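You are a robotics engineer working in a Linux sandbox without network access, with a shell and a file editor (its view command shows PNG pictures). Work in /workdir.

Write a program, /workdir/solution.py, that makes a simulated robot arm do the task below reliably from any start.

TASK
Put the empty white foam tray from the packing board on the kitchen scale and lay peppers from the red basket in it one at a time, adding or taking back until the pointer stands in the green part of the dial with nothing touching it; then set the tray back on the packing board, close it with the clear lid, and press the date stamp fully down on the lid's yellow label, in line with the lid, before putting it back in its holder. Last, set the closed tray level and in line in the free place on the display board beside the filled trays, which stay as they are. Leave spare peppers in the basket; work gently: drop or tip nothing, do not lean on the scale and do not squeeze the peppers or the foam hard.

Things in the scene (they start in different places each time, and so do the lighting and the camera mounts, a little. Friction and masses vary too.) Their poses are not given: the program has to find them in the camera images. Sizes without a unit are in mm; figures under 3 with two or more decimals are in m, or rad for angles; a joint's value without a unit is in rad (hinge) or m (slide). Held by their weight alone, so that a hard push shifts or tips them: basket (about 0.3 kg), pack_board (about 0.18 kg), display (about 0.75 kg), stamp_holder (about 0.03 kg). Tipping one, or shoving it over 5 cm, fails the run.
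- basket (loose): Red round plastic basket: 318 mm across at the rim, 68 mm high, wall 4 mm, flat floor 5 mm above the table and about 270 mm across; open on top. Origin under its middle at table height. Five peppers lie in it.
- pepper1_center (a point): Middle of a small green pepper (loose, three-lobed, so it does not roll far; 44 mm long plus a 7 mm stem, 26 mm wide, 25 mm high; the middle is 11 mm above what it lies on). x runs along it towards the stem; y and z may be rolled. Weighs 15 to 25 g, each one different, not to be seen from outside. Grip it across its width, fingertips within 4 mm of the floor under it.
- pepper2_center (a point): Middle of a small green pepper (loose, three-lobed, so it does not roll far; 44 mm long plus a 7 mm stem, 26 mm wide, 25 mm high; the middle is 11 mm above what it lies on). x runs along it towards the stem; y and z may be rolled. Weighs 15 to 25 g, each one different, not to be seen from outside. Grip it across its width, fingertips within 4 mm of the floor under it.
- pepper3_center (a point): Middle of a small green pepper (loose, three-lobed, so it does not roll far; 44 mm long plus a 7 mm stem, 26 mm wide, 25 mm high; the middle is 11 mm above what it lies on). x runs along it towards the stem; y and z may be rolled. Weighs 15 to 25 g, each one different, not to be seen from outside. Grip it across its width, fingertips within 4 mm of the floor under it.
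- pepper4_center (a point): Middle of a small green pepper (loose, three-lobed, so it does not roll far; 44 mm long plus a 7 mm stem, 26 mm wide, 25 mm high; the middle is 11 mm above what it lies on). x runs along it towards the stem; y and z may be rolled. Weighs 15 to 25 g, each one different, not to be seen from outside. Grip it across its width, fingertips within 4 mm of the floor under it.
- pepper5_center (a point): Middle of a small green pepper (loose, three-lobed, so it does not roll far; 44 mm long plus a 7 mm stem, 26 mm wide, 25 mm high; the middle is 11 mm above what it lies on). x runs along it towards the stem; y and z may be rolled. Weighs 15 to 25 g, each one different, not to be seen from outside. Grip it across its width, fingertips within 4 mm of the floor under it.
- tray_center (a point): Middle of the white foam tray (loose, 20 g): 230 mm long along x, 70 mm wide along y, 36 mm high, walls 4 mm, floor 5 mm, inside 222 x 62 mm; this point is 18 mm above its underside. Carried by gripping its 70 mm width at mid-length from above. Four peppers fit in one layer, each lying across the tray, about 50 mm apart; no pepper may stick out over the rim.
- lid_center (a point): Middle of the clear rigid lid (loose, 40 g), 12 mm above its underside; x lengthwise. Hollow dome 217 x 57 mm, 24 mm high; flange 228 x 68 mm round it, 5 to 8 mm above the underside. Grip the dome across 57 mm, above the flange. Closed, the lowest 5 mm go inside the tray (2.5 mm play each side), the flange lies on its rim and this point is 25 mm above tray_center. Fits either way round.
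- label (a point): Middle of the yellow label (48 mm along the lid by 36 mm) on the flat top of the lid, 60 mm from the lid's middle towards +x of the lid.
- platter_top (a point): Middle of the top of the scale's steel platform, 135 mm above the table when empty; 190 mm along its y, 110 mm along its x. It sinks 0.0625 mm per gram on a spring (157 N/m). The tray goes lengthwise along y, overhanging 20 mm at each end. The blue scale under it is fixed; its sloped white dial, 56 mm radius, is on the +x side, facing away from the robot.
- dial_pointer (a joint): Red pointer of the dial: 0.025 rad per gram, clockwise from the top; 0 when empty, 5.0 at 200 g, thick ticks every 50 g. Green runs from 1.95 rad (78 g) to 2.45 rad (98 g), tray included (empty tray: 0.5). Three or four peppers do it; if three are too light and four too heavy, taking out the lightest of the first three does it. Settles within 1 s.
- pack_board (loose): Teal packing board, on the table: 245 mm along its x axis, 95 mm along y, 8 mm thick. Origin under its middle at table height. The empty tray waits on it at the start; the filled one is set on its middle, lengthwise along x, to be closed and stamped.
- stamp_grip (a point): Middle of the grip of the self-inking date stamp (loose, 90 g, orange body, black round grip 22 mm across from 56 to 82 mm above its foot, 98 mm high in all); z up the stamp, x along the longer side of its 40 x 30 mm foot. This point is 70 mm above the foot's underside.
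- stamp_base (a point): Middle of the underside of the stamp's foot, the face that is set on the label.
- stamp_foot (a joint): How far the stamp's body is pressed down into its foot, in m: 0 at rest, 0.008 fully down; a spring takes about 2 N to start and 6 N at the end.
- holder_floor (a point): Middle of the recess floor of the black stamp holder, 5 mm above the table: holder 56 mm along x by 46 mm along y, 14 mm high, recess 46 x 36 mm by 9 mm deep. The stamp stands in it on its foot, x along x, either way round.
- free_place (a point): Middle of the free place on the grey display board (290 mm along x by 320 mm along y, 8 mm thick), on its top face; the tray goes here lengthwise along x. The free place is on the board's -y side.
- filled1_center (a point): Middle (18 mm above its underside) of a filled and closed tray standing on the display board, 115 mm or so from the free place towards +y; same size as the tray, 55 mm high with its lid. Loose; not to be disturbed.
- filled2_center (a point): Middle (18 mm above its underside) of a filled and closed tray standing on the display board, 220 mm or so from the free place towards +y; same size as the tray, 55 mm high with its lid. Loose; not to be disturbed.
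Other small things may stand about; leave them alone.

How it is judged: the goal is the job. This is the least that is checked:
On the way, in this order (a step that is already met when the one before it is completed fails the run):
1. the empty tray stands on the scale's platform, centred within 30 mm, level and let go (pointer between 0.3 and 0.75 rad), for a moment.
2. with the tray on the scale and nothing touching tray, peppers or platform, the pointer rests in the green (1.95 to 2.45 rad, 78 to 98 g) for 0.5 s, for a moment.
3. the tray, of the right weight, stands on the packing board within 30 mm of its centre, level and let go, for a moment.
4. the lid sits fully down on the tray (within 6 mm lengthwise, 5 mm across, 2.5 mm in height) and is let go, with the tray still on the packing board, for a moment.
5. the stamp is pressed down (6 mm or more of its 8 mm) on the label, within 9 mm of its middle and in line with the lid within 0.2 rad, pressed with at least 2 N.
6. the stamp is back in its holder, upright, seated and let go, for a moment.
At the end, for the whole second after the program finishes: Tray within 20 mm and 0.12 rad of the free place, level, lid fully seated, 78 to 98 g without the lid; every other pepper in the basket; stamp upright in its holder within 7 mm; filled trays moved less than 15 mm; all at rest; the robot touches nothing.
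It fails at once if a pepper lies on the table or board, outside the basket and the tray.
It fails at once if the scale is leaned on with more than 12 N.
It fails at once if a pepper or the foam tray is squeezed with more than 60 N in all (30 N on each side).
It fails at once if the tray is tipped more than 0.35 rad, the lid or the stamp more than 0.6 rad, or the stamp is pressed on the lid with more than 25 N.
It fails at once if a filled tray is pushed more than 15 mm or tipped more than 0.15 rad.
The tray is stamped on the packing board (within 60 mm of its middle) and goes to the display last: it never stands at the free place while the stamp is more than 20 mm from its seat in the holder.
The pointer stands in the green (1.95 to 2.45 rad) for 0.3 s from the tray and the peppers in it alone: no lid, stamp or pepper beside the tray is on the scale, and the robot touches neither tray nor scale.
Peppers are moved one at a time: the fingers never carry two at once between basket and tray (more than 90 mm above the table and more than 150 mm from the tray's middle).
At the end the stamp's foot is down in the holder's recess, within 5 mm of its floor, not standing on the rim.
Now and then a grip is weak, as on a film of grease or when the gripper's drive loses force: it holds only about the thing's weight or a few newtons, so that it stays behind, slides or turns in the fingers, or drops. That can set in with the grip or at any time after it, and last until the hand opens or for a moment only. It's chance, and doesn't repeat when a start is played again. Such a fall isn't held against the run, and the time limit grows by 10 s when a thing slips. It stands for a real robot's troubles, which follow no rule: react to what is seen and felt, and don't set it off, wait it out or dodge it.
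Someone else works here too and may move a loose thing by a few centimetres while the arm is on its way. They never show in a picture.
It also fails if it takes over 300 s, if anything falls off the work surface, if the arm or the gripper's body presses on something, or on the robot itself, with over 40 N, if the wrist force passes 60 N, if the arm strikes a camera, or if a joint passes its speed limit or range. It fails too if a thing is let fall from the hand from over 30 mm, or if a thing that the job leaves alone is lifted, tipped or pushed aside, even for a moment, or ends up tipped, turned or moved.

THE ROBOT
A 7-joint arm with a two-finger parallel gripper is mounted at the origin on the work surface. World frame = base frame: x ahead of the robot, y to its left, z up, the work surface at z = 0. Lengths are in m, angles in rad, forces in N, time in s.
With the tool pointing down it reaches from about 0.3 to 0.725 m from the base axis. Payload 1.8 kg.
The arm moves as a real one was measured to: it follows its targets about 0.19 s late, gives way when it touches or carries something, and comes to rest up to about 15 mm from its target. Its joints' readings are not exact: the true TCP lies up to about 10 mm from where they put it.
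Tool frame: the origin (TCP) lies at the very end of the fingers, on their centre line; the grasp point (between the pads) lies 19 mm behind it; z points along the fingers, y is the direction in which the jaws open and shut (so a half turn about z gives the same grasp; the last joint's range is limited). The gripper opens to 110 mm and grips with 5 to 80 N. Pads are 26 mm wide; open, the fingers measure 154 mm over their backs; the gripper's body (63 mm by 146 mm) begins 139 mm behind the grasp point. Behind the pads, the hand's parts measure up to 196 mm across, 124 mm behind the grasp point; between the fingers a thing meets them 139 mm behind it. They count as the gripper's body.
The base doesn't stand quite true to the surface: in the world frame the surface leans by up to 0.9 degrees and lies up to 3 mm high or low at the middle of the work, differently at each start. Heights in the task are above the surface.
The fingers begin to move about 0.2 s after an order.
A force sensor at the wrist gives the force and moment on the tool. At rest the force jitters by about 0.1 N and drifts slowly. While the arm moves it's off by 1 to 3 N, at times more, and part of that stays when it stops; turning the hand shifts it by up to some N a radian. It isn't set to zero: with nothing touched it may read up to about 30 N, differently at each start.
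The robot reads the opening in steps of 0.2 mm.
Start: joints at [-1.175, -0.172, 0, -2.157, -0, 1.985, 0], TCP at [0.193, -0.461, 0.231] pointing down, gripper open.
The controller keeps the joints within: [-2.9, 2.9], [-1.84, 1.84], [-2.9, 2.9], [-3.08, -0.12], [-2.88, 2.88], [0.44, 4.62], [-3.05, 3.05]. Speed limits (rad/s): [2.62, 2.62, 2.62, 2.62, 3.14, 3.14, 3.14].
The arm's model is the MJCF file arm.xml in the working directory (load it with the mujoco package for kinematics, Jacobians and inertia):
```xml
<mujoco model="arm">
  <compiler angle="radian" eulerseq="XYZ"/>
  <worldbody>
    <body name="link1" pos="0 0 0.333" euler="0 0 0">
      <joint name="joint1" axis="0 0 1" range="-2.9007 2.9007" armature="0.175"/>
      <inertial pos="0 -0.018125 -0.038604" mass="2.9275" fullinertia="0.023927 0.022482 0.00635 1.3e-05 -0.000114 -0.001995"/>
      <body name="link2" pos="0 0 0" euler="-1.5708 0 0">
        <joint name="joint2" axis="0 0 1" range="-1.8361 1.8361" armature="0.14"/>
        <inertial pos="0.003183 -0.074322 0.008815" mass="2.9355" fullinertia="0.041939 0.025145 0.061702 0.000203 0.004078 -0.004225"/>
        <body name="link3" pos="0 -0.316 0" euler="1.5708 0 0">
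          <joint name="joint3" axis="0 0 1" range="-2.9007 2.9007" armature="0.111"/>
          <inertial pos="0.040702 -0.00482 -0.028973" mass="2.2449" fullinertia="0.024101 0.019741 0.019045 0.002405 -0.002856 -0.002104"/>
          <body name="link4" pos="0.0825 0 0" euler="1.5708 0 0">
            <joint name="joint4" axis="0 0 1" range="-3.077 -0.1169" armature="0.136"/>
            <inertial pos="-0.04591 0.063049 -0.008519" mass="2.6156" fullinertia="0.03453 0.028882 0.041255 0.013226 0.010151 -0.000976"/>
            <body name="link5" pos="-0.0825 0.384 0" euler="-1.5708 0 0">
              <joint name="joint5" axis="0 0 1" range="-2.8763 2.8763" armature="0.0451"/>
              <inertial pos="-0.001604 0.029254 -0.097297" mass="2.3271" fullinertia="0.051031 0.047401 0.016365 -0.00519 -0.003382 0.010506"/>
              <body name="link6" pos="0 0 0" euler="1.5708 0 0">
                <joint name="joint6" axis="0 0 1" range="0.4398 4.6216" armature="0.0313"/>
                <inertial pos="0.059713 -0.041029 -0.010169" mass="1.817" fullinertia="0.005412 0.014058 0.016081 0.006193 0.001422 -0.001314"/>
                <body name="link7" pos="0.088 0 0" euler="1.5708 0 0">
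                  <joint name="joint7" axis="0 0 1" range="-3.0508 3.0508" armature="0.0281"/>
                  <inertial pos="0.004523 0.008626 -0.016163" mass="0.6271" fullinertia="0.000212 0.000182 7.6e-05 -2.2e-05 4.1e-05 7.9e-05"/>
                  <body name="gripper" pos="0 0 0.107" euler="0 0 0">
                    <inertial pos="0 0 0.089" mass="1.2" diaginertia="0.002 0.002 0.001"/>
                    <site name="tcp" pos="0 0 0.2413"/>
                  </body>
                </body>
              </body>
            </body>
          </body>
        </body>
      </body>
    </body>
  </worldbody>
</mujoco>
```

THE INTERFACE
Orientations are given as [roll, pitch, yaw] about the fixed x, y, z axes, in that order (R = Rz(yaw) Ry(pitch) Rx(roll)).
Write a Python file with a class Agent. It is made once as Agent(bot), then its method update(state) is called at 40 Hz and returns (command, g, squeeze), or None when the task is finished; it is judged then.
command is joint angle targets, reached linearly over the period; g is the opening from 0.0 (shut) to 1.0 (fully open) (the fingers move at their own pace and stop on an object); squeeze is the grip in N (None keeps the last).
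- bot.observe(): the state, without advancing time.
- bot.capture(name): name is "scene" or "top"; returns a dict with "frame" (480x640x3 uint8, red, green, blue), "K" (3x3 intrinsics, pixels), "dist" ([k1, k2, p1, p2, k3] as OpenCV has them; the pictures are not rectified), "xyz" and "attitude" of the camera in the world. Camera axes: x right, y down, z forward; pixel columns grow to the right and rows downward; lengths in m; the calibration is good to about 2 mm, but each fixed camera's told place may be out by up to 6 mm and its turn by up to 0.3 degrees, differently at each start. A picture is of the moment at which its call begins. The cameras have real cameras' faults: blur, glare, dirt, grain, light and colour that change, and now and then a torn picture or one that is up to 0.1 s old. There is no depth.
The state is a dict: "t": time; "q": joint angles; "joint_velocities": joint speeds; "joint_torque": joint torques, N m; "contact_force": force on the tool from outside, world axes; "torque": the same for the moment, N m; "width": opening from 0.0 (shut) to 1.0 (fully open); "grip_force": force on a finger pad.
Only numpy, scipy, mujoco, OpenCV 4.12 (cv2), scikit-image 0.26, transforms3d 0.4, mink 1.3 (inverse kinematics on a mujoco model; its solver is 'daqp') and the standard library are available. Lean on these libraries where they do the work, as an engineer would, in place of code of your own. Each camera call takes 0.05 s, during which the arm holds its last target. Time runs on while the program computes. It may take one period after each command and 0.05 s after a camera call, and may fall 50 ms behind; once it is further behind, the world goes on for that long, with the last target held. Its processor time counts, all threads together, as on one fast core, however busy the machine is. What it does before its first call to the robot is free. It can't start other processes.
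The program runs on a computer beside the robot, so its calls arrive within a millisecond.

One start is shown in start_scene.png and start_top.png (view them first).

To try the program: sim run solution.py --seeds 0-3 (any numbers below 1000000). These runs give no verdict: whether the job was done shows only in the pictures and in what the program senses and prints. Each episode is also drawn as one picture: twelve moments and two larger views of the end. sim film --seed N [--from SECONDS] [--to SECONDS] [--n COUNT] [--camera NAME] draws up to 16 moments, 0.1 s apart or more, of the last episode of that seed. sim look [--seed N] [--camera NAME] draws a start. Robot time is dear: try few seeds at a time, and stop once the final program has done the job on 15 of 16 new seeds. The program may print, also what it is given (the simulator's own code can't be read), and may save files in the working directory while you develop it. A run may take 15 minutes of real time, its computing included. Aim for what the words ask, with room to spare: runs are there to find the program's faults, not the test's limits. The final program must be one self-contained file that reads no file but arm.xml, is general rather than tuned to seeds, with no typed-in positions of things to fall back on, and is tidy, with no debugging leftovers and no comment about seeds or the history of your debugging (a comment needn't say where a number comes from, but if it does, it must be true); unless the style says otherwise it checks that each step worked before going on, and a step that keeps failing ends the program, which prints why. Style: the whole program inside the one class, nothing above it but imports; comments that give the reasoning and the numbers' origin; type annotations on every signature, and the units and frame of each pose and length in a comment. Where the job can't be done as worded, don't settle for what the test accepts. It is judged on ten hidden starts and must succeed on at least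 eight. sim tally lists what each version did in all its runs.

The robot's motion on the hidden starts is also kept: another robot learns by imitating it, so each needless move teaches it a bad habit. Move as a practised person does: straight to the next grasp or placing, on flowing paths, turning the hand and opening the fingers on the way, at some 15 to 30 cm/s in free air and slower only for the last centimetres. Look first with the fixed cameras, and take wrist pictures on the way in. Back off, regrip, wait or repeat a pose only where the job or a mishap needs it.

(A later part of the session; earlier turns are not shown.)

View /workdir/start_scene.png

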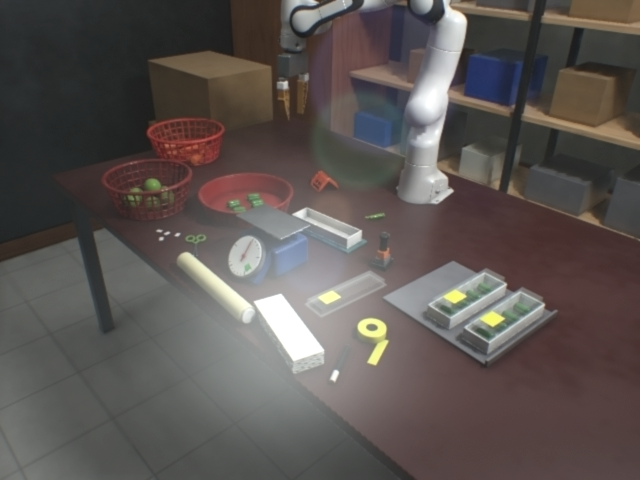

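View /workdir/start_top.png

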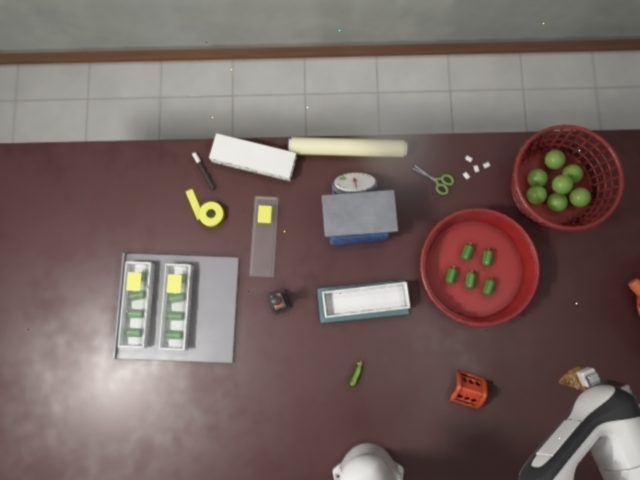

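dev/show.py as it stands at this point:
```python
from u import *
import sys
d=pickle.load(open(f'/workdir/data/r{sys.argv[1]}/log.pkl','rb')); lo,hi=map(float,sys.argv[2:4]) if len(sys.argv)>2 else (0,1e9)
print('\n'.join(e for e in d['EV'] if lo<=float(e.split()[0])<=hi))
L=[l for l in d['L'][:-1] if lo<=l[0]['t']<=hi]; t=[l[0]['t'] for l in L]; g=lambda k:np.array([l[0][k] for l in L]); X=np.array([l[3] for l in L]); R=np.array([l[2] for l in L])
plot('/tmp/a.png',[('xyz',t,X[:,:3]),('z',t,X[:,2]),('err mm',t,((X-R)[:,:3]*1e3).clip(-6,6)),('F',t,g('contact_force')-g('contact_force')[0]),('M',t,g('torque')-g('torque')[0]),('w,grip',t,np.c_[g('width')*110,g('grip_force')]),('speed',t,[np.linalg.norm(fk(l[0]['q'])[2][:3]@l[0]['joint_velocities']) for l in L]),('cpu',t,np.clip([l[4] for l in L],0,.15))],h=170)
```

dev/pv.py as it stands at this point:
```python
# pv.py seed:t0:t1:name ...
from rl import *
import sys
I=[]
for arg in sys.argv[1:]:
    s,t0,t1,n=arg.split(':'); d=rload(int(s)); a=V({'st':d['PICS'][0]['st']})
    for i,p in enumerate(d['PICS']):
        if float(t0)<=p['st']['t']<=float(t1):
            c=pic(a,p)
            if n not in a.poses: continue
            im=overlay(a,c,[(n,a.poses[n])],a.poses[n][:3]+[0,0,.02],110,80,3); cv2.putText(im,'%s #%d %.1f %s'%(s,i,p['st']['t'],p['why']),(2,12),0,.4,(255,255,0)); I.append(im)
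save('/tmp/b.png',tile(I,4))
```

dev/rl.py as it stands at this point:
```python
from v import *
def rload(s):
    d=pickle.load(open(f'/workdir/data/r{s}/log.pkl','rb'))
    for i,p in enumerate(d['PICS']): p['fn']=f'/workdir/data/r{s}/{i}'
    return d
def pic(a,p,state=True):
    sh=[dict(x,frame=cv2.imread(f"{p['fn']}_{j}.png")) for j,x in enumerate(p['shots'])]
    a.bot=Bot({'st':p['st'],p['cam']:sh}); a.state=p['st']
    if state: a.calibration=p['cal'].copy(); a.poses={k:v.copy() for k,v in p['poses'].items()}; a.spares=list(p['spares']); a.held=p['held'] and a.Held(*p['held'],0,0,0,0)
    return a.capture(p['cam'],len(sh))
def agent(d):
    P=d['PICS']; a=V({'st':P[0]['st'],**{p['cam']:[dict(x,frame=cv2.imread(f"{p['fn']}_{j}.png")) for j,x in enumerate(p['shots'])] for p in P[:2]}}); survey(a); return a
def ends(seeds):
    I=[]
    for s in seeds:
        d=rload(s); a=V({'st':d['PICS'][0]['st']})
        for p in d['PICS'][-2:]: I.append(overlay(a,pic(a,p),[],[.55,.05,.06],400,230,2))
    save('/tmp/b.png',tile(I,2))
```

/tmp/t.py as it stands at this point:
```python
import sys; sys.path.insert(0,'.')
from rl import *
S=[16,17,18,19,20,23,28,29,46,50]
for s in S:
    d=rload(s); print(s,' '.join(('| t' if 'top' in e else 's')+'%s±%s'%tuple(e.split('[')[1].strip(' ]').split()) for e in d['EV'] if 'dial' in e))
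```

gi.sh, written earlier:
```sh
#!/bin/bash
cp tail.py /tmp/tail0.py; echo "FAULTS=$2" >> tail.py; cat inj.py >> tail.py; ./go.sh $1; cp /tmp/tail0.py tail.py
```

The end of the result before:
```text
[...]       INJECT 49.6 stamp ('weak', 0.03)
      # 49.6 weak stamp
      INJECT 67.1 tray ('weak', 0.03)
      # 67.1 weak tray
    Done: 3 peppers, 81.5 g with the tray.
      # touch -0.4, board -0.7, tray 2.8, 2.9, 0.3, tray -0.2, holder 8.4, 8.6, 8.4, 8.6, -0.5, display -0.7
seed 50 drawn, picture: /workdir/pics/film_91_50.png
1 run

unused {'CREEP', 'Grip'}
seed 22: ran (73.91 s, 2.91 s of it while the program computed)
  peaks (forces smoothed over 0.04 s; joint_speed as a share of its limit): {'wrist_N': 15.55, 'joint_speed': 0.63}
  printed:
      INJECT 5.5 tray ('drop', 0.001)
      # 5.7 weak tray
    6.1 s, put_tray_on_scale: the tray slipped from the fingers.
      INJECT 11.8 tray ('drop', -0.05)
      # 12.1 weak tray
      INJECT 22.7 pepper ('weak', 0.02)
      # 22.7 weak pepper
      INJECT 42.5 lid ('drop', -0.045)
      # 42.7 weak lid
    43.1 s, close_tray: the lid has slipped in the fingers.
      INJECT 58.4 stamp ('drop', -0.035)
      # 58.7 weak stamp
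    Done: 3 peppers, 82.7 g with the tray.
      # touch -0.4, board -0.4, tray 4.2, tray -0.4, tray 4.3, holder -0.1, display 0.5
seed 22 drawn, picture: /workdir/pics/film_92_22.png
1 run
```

```bash
cd /workdir/dev && export OMP_NUM_THREADS=1 && python show.py 50 47 66 | grep -v in_place; python pv.py 50:50:56:tray 50:52:66:holder; cp /tmp/b.png /tmp/c.png
./gi.sh 21 "{('pepper',1):('drop',.06),('pepper',3):('drop',-.075),('lid',1):('drop',.03),('stamp',1):('drop',.003)}"
./gi.sh 24 "{('pepper',2):('drop',.25),('tray',2):('drop',-.035),('tray',3):('drop',.006)}"
```

View /tmp/c.png

```text
49.0 fit hand top+scene [ 0.04  0.03 -0.06 -0.  ] 0.66
49.1 GRIP stamp 24.13 40.0 [  0.45   0.   -57.53] 1.61
52.5 TOUCH tray -0.21
53.5 fit hand top+scene [-0.05 -0.05 -0.03  0.01] 0.62
53.6 fit stamp top+scene [  -5.17   -3.28    0.   -421.29] 0.42
53.6 GRIP stamp 24.13 40.0 [ -5.62   0.   -57.51] 0.1
56.8 TOUCH holder 8.42
58.2 TOUCH 8.64
59.7 TOUCH 8.4
61.1 TOUCH 8.58
63.2 TOUCH -0.48
unused {'CREEP', 'Grip'}
seed 21: ran (138.77 s, 18.02 s of it while the program computed)
  peaks (forces smoothed over 0.04 s; joint_speed as a share of its limit): {'wrist_N': 10.24, 'joint_speed': 0.56}
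  printed:
      INJECT 11.9 pepper ('drop', 0.06)
      # 12.1 weak pepper
    12.5 s, fill_tray: the pepper slipped from the fingers.
      INJECT 26.1 pepper ('drop', -0.075)
      # 26.3 weak pepper
    26.7 s, fill_tray: the pepper slipped from the fingers.
      INJECT 53.2 lid ('drop', 0.03)
      # 53.5 weak lid
    53.9 s, close_tray: the lid slipped from the fingers.
      # 55.9 not in place: lid
    64.0 s, fill_tray: the fingers closed to 0 mm, not on the pepper.
      INJECT 81.1 stamp ('drop', 0.003)
      # 81.3 weak stamp
    81.8 s, stamp_label: the stamp slipped from the fingers.
      # 86.9 not in place: holder
      # 89.4 not in place: stamp
      # 89.8 not in place: stamp
    91.9 s, stamp_label: the fingers closed to 0 mm, not on the stamp.
      # 98.2 not in place: holder
      # 100.7 not in place: stamp
      # 101.0 not in place: stamp
    101.9 s, stamp_label: the hand bumped into something.
      # 104.8 not in place: holder
      # 107.1 not in place: stamp
      # 107.5 not in place: stamp
    109.3 s, stamp_label: the fingers closed to 0 mm, not on the stamp.
      # 112.0 not in place: holder
      # 113.8 not in place: stamp
      # 114.2 not in place: stamp
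    115.8 s, stamp_label: the fingers closed to 0 mm, not on the stamp.
      # 117.8 not in place: tray
      # 117.8 not in place: holder
    121.2 s, put_stamp_away: the fingers closed to 0 mm, not on the stamp.
      # 130.0 not in place: stand
      # 130.4 not in place: stand
    132.4 s, stamp_label: the fingers closed to 0 mm, not on the stamp.
      # 134.8 not in place: stand
    Giving up: stamp_label keeps failing: the fingers closed to 0 mm, not on the stamp.
      # touch -0.4, board -1.2, board -0.4, tray -4.6, board -0.2
seed 21 drawn, picture: /workdir/pics/film_93_21.png
1 run

unused {'Grip', 'CREEP'}
seed 24: ran (79.65 s, 3.88 s of it while the program computed)
  peaks (forces smoothed over 0.04 s; joint_speed as a share of its limit): {'wrist_N': 12.64, 'joint_speed': 0.64}; upsets: ['lid was moved 35 mm at 4.3 s']
  printed:
    17.3 s, fill_tray: the grip on the pepper went weak.
      INJECT 33.4 tray ('drop', -0.035)
      # 33.6 weak tray
      # 35.2 not in place: lid
      # 35.2 not in place: lid
      INJECT 53.4 tray ('drop', 0.006)
      # 53.6 weak tray
      # 58.5 not in place: tray
    60.9 s, put_tray_on_display: the fingers closed to 55 mm, not on the tray.
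      # 63.6 not in place: tray
    Done: 3 peppers, 86.0 g with the tray.
      # touch -2.8, board 2.9, tray -0.4, tray -2.1, holder -0.1, display -6.7, tray 7.3, 9.7, 7.4, display -0.4
seed 24 drawn, picture: /workdir/pics/film_94_24.png
1 run
```

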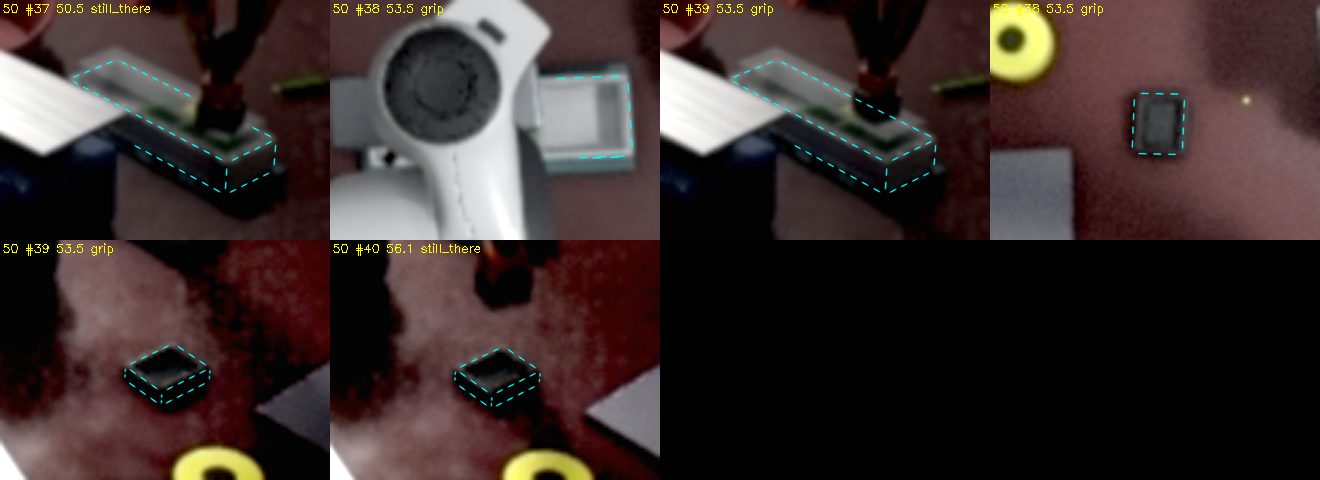

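```bash
cd /workdir/dev && export OMP_NUM_THREADS=1 && python show.py 21 82 88 | grep -v in_place | awk '{print $3,$(NF-4),$(NF-3),$NF}' | paste - - - -; python show.py 24 61 68 | grep "lid\|tray"; python pv.py 21:27:30:tray 21:55:57:tray 21:55:56:basket 21:64:67.5:tray 21:82:88:holder 24:61:66:display; cat > /tmp/t.py <<'E'
import sys; sys.path.insert(0,'.')
from rl import *
d=rload(21); a=agent(d)
for p in d['PICS']:
    if p['why']=='take_stock' and p['cam']=='top' and p['st']['t']<70:
        c=pic(a,p); print(p['st']['t'],len(a.spares),[(x.round(3),a.sticks_out(x)) for x in a.peppers_in_tray(c)]); a.look_in_basket(c); print(len(a.spares))
E
python /tmp/t.py
```

View /tmp/b.png

```text
display 0.06 0.07 0.88	display 0.01 0.01 0.88	basket 0.07 0.23 0.91	basket 0.04 -0.04 0.91
tray [-2.46 0.29 0.8	tray 0.05 -0.01 0.76	stand [-0.16 1.63 0.32	stand 0.58 -0.48 0.39
stand 2.61 1.94 0.23	stand -0.83 0.26 0.36	stand -1.71 0.23 0.47	stand -2.49 -0.09 0.38
stand [-4.66 -2.67 0.41	stand [-1.02 -2.54 0.32	stand 1.97 -0.21 0.29	stand -1.45 -2.12 0.23
stand 0.64 1.33 0.26	stand 1.93 0.98 0.17	stand 0.64 1.33 0.26	stand 1.7 1.22 0.12
stand [-0.26 -1.95 0.21	stand [-0.53 0. 0.21	stand 0.01 -0.03 0.22	stamp 3.93 -0.19 0.18
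stamp 2.6 -0.23 0.2	stamp 1.94 0.08 0.23	stamp 1.62 1.28 0.22	stamp [0. 0. 0.0
stamp [0. 0. 0.0	stamp [0. 0. 0.0	stamp [0. 0. 0.0	stamp [-0.91 -0.27 0.41
stamp -0.72 1.16 0.42	stamp -2.71 3.73 0.39	stamp -0.46 -0.65 0.34	stamp 0.88 -2.08 0.33
stamp -2.35 -2.02 0.4	stamp 0.54 -1.42 0.33	stamp [-0.88 -6.65 0.34	stamp -0.04 -0. 0.15
stamp 0.68 -0.52 0.07	stamp [-0.35 0.25 0.08	stamp 0.49 -0.37 0.06	stamp [-0.31 0.25 0.11
stamp -0.38 0.02 0.36	stamp -1.72 0. 0.29	stamp 0.73 1.24 0.32	stamp 0.27 1.58 0.31
stamp 1.3 -1.51 0.31	stamp -1.8 -1.59 0.31	stamp -0.18 0. 0.26	stamp [-0.01 2.08 0.28
stamp -0.48 1.45 0.26	stamp -0.69 -1.89 0.24	stamp 0.41 0. 0.24	stamp 1.29 -3.33 0.24
stamp -0.02 -0. 0.25	display 0.05 0.05 0.88	display 0.01 0.01 0.88	basket 0.08 0.23 0.92
basket 0.04 -0.04 0.91	tray 0.29 0.01 0.8	tray 0.05 -0.01 0.75	stand [-0.01 1.35 0.29
stand 0.58 -0.04 0.38	stand 0.15 1.48 0.32	stand 1.24 -1.37 0.31	stand 0.78 1.41 0.36
stand -1.19 -0.01 0.35	stand [-2.08 2.96 0.3	stand [-0.73 1.61 0.31	stand 1.63 0.9 0.23
stand 2.47 1.81 0.22	stand 1.91 -1. 0.18	stand 0.37 2.17 0.12	stand 1.63 0.9 0.23
stand 2.47 1.81 0.22	stand 1.91 -1. 0.18	stand 0.37 2.17 0.12	stand 0. -0.04 0.26
stamp 3.74 -2.38 0.14	stamp 1.89 -1.05 0.17	stamp 2.11 -2.62 0.16	stamp 1.67 -0.93 0.26
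stamp [0. 0. 0.0	stamp [0. 0. 0.0	stamp [0. 0. 0.0	stamp [0. 0. 0.0
stamp 1.26 -1.14 0.4	stamp -0.52 1.26 0.42	stamp 1.44 0.38 0.42	stamp -0.51 -0.71 0.34
stamp 1.05 -2.4 0.36	stamp -1.09 -2.3 0.39	stamp -0.91 -3.94 0.31	stamp -1.92 -1.99 0.44
stamp -0.01 -0. 0.15	stamp 0.5 -0.38 0.08	stamp [-0.03 0.01 0.07	stamp [-0.38 0.29 0.11
stamp [-0.62 0.48 0.12	stamp -0.4 0.01 0.34	stamp [-1.09 -1.33 0.29	stamp 1.24 -0.09 0.27
stamp 2.08 -0. 0.3	stamp 0.66 -0.08 0.26	stamp -1.15 0.36 0.31	stamp -0.14 -0.5 0.23
stamp [-0.71 -1.19 0.3	stamp 1.03 0.13 0.23	stamp 0.81 0.29 0.29	stamp 0.13 0.34 0.25
stamp 0.16 0.21 0.27	stamp -0.01 -0. 0.28	display 0.05 0.06 0.88	display 0.01 0.01 0.88
basket 0.06 0.24 0.91	basket 0.04 -0.04 0.91	tray [-2.45 0.32 0.79	tray 0.05 -0.01 0.76
stand 1.01 1.27 0.39	stand -1.86 0.48 0.36	stand -2.05 0.22 0.46	stand [-0.36 2.11 0.34
stand 3.35 -0.92 0.16	stand [-0.45 1.43 0.22	stand 0.27 0.75 0.22	stand 1.81 -0.53 0.26
stand 3.35 -0.92 0.16	stand [-0.45 1.43 0.22	stand 0.27 0.75 0.22	stand 1.81 -0.53 0.26
stand 3.35 -0.92 0.16	stand [-0.45 1.43 0.22	stand 0.27 0.75 0.22	stand 1.81 -0.53 0.26
stand -0.02 0.03 0.28	stamp 2.14 0.76 0.15	stamp -0.78 0. 0.17	stamp 2.75 -1.41 0.21
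stamp 1.88 -0.62 0.22	stamp [0. 0. 0.0	stamp [0. 0. 0.0	stamp [0. 0. 0.0
stamp [0. 0. 0.0	stamp -0.32 1.56 0.42	stamp 0.46 0. 0.39	stamp -0.48 0.89 0.32
stamp -1.7 -1.05 0.36	stamp 0.75 -1.73 0.36	stamp 1.09 -3.69 0.4	stamp 0.86 -2.69 0.35
stamp -1.9 -1.95 0.42	stamp -0.07 0. 0.14	stamp 0.5 -0.4 0.07	stamp -0.31 0. 0.11
stamp 0.13 -0.08 0.09	stamp [-0.16 0.14 0.1	stamp -0.37 0.28 0.36	stamp [-1.06 -1.45 0.29
stamp 1.01 0.53 0.26	stamp 0.09 1.82 0.3	stamp 0.66 -0.23 0.29	stamp 0.67 0.17 0.24
stamp -1.92 -0.98 0.33	stamp 1.32 -0.78 0.26	stamp -0.74 -0.78 0.27	stamp -1.23 -0.77 0.26
stamp -0.97 0.63 0.28	stamp -0.96 -2.03 0.29	stamp -0.05 0. 0.26	display 0. 0.06 0.89
display 0.01 0.01 0.88	basket 0.09 0.23 0.91	basket 0.04 -0.05 0.91	tray [-2.45 0.3 0.79
tray 0.05 -0.01 0.76	stand 0.04 2.5 0.38	stand 0.29 3.36 0.33	stand -3.82 3.24 0.37
stand [-2.79 -0.04 0.43	stand 0.06 -1.17 0.29	stand 0.78 -2.51 0.26	stand 0.71 0.46 0.35
stand 3.47 1.72 0.33	stand [-1.24 -3.47 0.22	stand 4.04 3.76 0.22	stand [-0.77 -1.94 0.22
stand -0.34 -0. 0.22	stand [-1.24 -3.47 0.22	stand 4.04 3.76 0.22	stand [-0.77 -1.94 0.22
stand -0.34 -0. 0.22	stand -0.12 0.01 0.25	stamp 4.5 -2.01 0.16	stamp 3.02 0.79 0.19
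stamp 2.65 -1.25 0.19	stamp 1.88 -0.5 0.22	stamp [0. 0. 0.0	stamp [0. 0. 0.0
stamp [0. 0. 0.0	stamp [0. 0. 0.0	stamp -0.71 0.88 0.41	stamp -1.06 -0.54 0.37
stamp -1.02 1.83 0.3	stamp 0.82 -0.69 0.38	stamp [-2.13 2.16 0.43	stamp 0.16 0.01 0.47
stamp 3.03 -0.55 0.42	stamp -2.17 -1.78 0.42	stamp -0.06 -0. 0.14	stamp 0.51 -0.4 0.05
stamp [-0.49 0.35 0.07	stamp [-0.38 0.28 0.11	stamp [-0.84 -0.1 0.26	stamp 0.08 -0. 0.34
stamp [-1.05 -1.27 0.29	stamp 0.99 -0.56 0.29	stamp 0.53 1.72 0.3	stamp [-0.41 0.06 0.25
stamp 0.67 0.03 0.23	stamp [-1.11 -1.5 0.29	stamp 0.31 1.66 0.28	stamp [-3.25 1.58 0.25
stamp 0.13 1.32 0.26	stamp -4.61 -0.7 0.27	stamp -2.19 0.43 0.27	stamp -0.08 0.01 0.38
holder [-24.08 48.38 0.31	holder [-0. -0.06 0.42		
63.6 in_place tray False
63.6 fit tray top+scene [   0.26   11.1     0.01 -217.55] 0.37
63.6 fit tray top+scene [-0.14  0.    0.02  0.02] 0.25
63.6 fit tray top+scene [  0.65  -1.31  -0.01 -24.32] 0.69
63.6 fit tray top+scene [ 0.75  1.28 -0.   40.58] 0.01
63.6 fit tray top+scene [-1.6  -6.65 -0.   18.81] 0.53
63.6 fit tray top+scene [-2.74  3.09 -0.01 -6.79] 0.31
63.6 fit tray top+scene [ -1.13   1.7    0.01 -15.92] 0.41
63.6 fit tray top+scene [0.65 1.64 0.   2.94] 0.22
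63.6 fit tray top+scene [ 4.92 -2.27  0.01 15.78] 0.27
63.6 fit tray top+scene [ -3.87   0.3   -0.   -11.94] 0.23
63.6 fit tray top+scene [-0.03 -0.02 -0.01  1.2 ] 0.72
63.6 fit tray top+scene [-3.02 -6.01 -0.01 18.3 ] 0.72
63.6 fit tray top+scene [ 2.97  5.97 -0.01  1.11] 0.72
63.6 fit tray top+scene [ 1.17 -0.36 -0.01 -0.38] 0.57
63.6 fit lid top+scene [  0.05  -3.    -0.01 -31.4 ] 0.54
63.6 fit lid top+scene [-1.42 -2.11 -0.01 15.22] 0.5
63.6 fit lid top+scene [ 0.06 -1.23 -0.   48.83] 0.42
63.6 fit lid top+scene [ -0.73  -3.41  -0.   -13.51] 0.43
63.6 fit lid top+scene [ -2.13  -3.35  -0.02 -46.08] 0.47
63.6 fit lid top+scene [ -1.12   0.47  -0.   -18.58] 0.48
63.6 fit lid top+scene [ 0.55 -2.09 -0.   44.37] 0.35
63.6 fit lid top+scene [ -0.83  -1.     0.   -14.21] 0.25
63.6 fit lid top+scene [ -0.34  -0.05   0.01 -25.84] 0.62
63.6 fit lid top+scene [ 11.53   5.93   0.01 -23.74] 0.57
63.6 fit lid top+scene [  5.61   2.95   0.01 -26.12] 0.61
63.6 fit lid top+scene [ -6.07   3.01  -0.   -23.92] 0.56
63.6 fit lid top+scene [-0.11  0.14  0.   -8.39] 0.74
63.6 in_place lid True
66.3 in_place lid True
67.4 GRIP lid 54.47 20.0 [  0.08   0.   -10.16] 0.21
67.4 in_place tray True
67.4 fit tray top+scene [ 0.08 -0.27  0.01  6.4 ] 0.75
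14.9583 5 []
5
29.6417 4 [(array([0.023, 0.004, 0.005, 1.533]), False), (array([-0.024, -0.002,  0.005,  1.572]), False)]
3
55.875 1 [(array([ 0.072, -0.003,  0.005,  1.581]), False), (array([ 0.025, -0.007,  0.005,  1.555]), False)]
1
66.1833 1 [(array([-0.072, -0.002,  0.005,  1.561]), False), (array([ 0.071, -0.002,  0.005,  1.581]), False), (array([-0.024, -0.002,  0.005,  1.569]), False), (array([ 0.024, -0.006,  0.005,  1.531]), False)]
1
```

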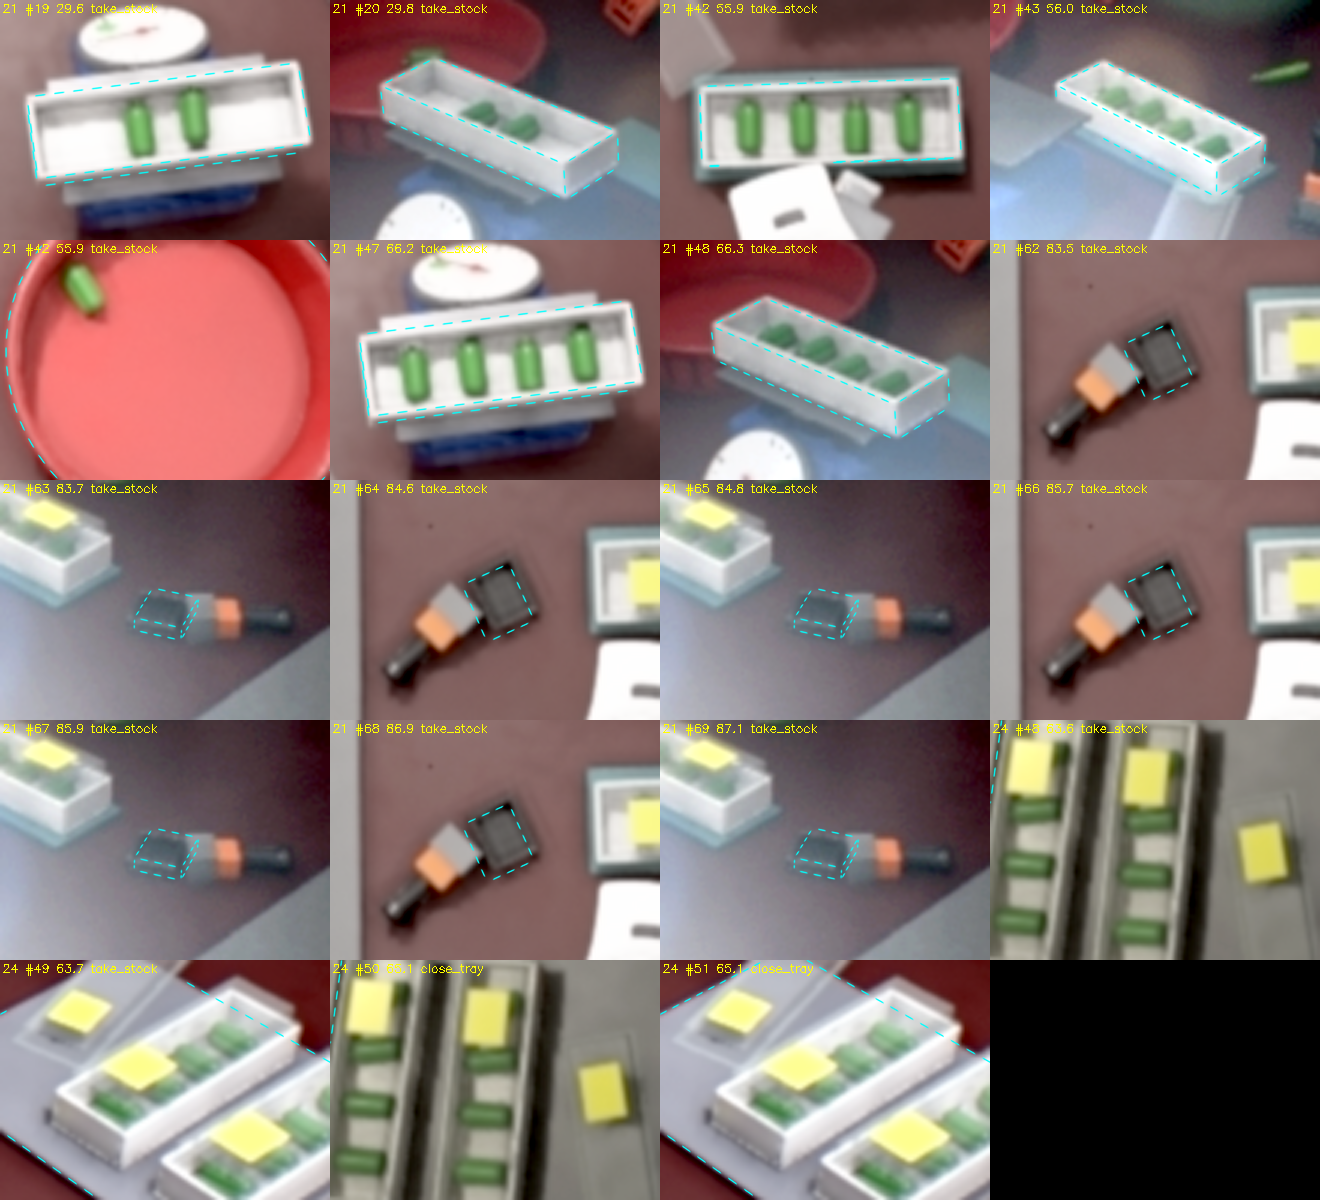

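```bash
cd /workdir/dev && export OMP_NUM_THREADS=1 && python pv.py 24:65:80:tray; python - <<'E'
from rl import *
d=rload(24)
for p in d['PICS'][-14:]: print(round(p['st']['t'],1),p['why'],{k:p['poses'].get(k) for k in('tray','lid','board')})
E
python show.py 24 66 74 | tail -12
```

View /tmp/b.png

```text
65.1 close_tray {'tray': array([0.436, 0.152, 0.   , 1.258]), 'lid': array([0.404, 0.398, 0.008, 0.205]), 'board': array([ 0.454,  0.021, -0.   , -1.477])}
65.1 close_tray {'tray': array([0.436, 0.152, 0.   , 1.258]), 'lid': array([0.404, 0.398, 0.008, 0.205]), 'board': array([ 0.454,  0.021, -0.   , -1.477])}
66.3 still_there {'tray': array([0.436, 0.152, 0.   , 1.258]), 'lid': array([0.404, 0.398, 0.008, 0.205]), 'board': array([ 0.454,  0.021, -0.   , -1.477])}
67.2 grip {'tray': array([0.436, 0.152, 0.   , 1.258]), 'lid': array([0.404, 0.398, 0.008, 0.205]), 'board': array([ 0.454,  0.021, -0.   , -1.477])}
67.3 grip {'tray': array([0.436, 0.152, 0.   , 1.258]), 'lid': array([0.404, 0.398, 0.008, 0.205]), 'board': array([ 0.454,  0.021, -0.   , -1.477])}
68.5 still_there {'tray': array([0.435, 0.152, 0.   , 1.258]), 'lid': array([0.404, 0.398, 0.008, 0.206]), 'board': array([ 0.454,  0.021, -0.   , -1.477])}
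71.9 still_there {'tray': array([0.435, 0.152, 0.   , 1.258]), 'lid': None, 'board': array([ 0.454,  0.021, -0.   , -1.477])}
72.9 grip {'tray': array([0.435, 0.152, 0.   , 1.258]), 'lid': None, 'board': array([ 0.454,  0.021, -0.   , -1.477])}
73.0 grip {'tray': array([0.435, 0.152, 0.   , 1.258]), 'lid': None, 'board': array([ 0.454,  0.021, -0.   , -1.477])}
74.3 still_there {'tray': array([0.435, 0.152, 0.   , 1.258]), 'lid': None, 'board': array([ 0.454,  0.021, -0.   , -1.477])}
76.7 put_tray_on_display {'tray': array([ 0.464,  0.4  ,  0.008, -0.047]), 'lid': None, 'board': array([ 0.454,  0.021, -0.   , -1.477])}
76.9 put_tray_on_display {'tray': array([ 0.464,  0.4  ,  0.008, -0.047]), 'lid': None, 'board': array([ 0.454,  0.021, -0.   , -1.477])}
77.0 update {'tray': array([ 0.464,  0.4  ,  0.008, -0.047]), 'lid': None, 'board': array([ 0.454,  0.021, -0.   , -1.477])}
77.2 update {'tray': array([ 0.464,  0.4  ,  0.008, -0.047]), 'lid': None, 'board': array([ 0.454,  0.021, -0.   , -1.477])}
66.3 in_place lid True
67.2 fit hand top+scene [ 0.04 -0.02 -0.03 -0.01] 0.78
67.4 GRIP lid 54.47 20.0 [  0.08   0.   -10.16] 0.21
67.4 in_place tray True
67.4 fit tray top+scene [ 0.08 -0.27  0.01  6.4 ] 0.75
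68.5 in_place tray True
69.4 TOUCH tray 7.35
70.4 TOUCH 9.74
71.6 TOUCH 7.39
71.9 in_place tray True
72.9 fit hand top+scene [0.03 0.   0.03 0.  ] 0.72
73.1 GRIP tray 69.05 15.0 [-7.89  0.   -7.82] 1.26
```

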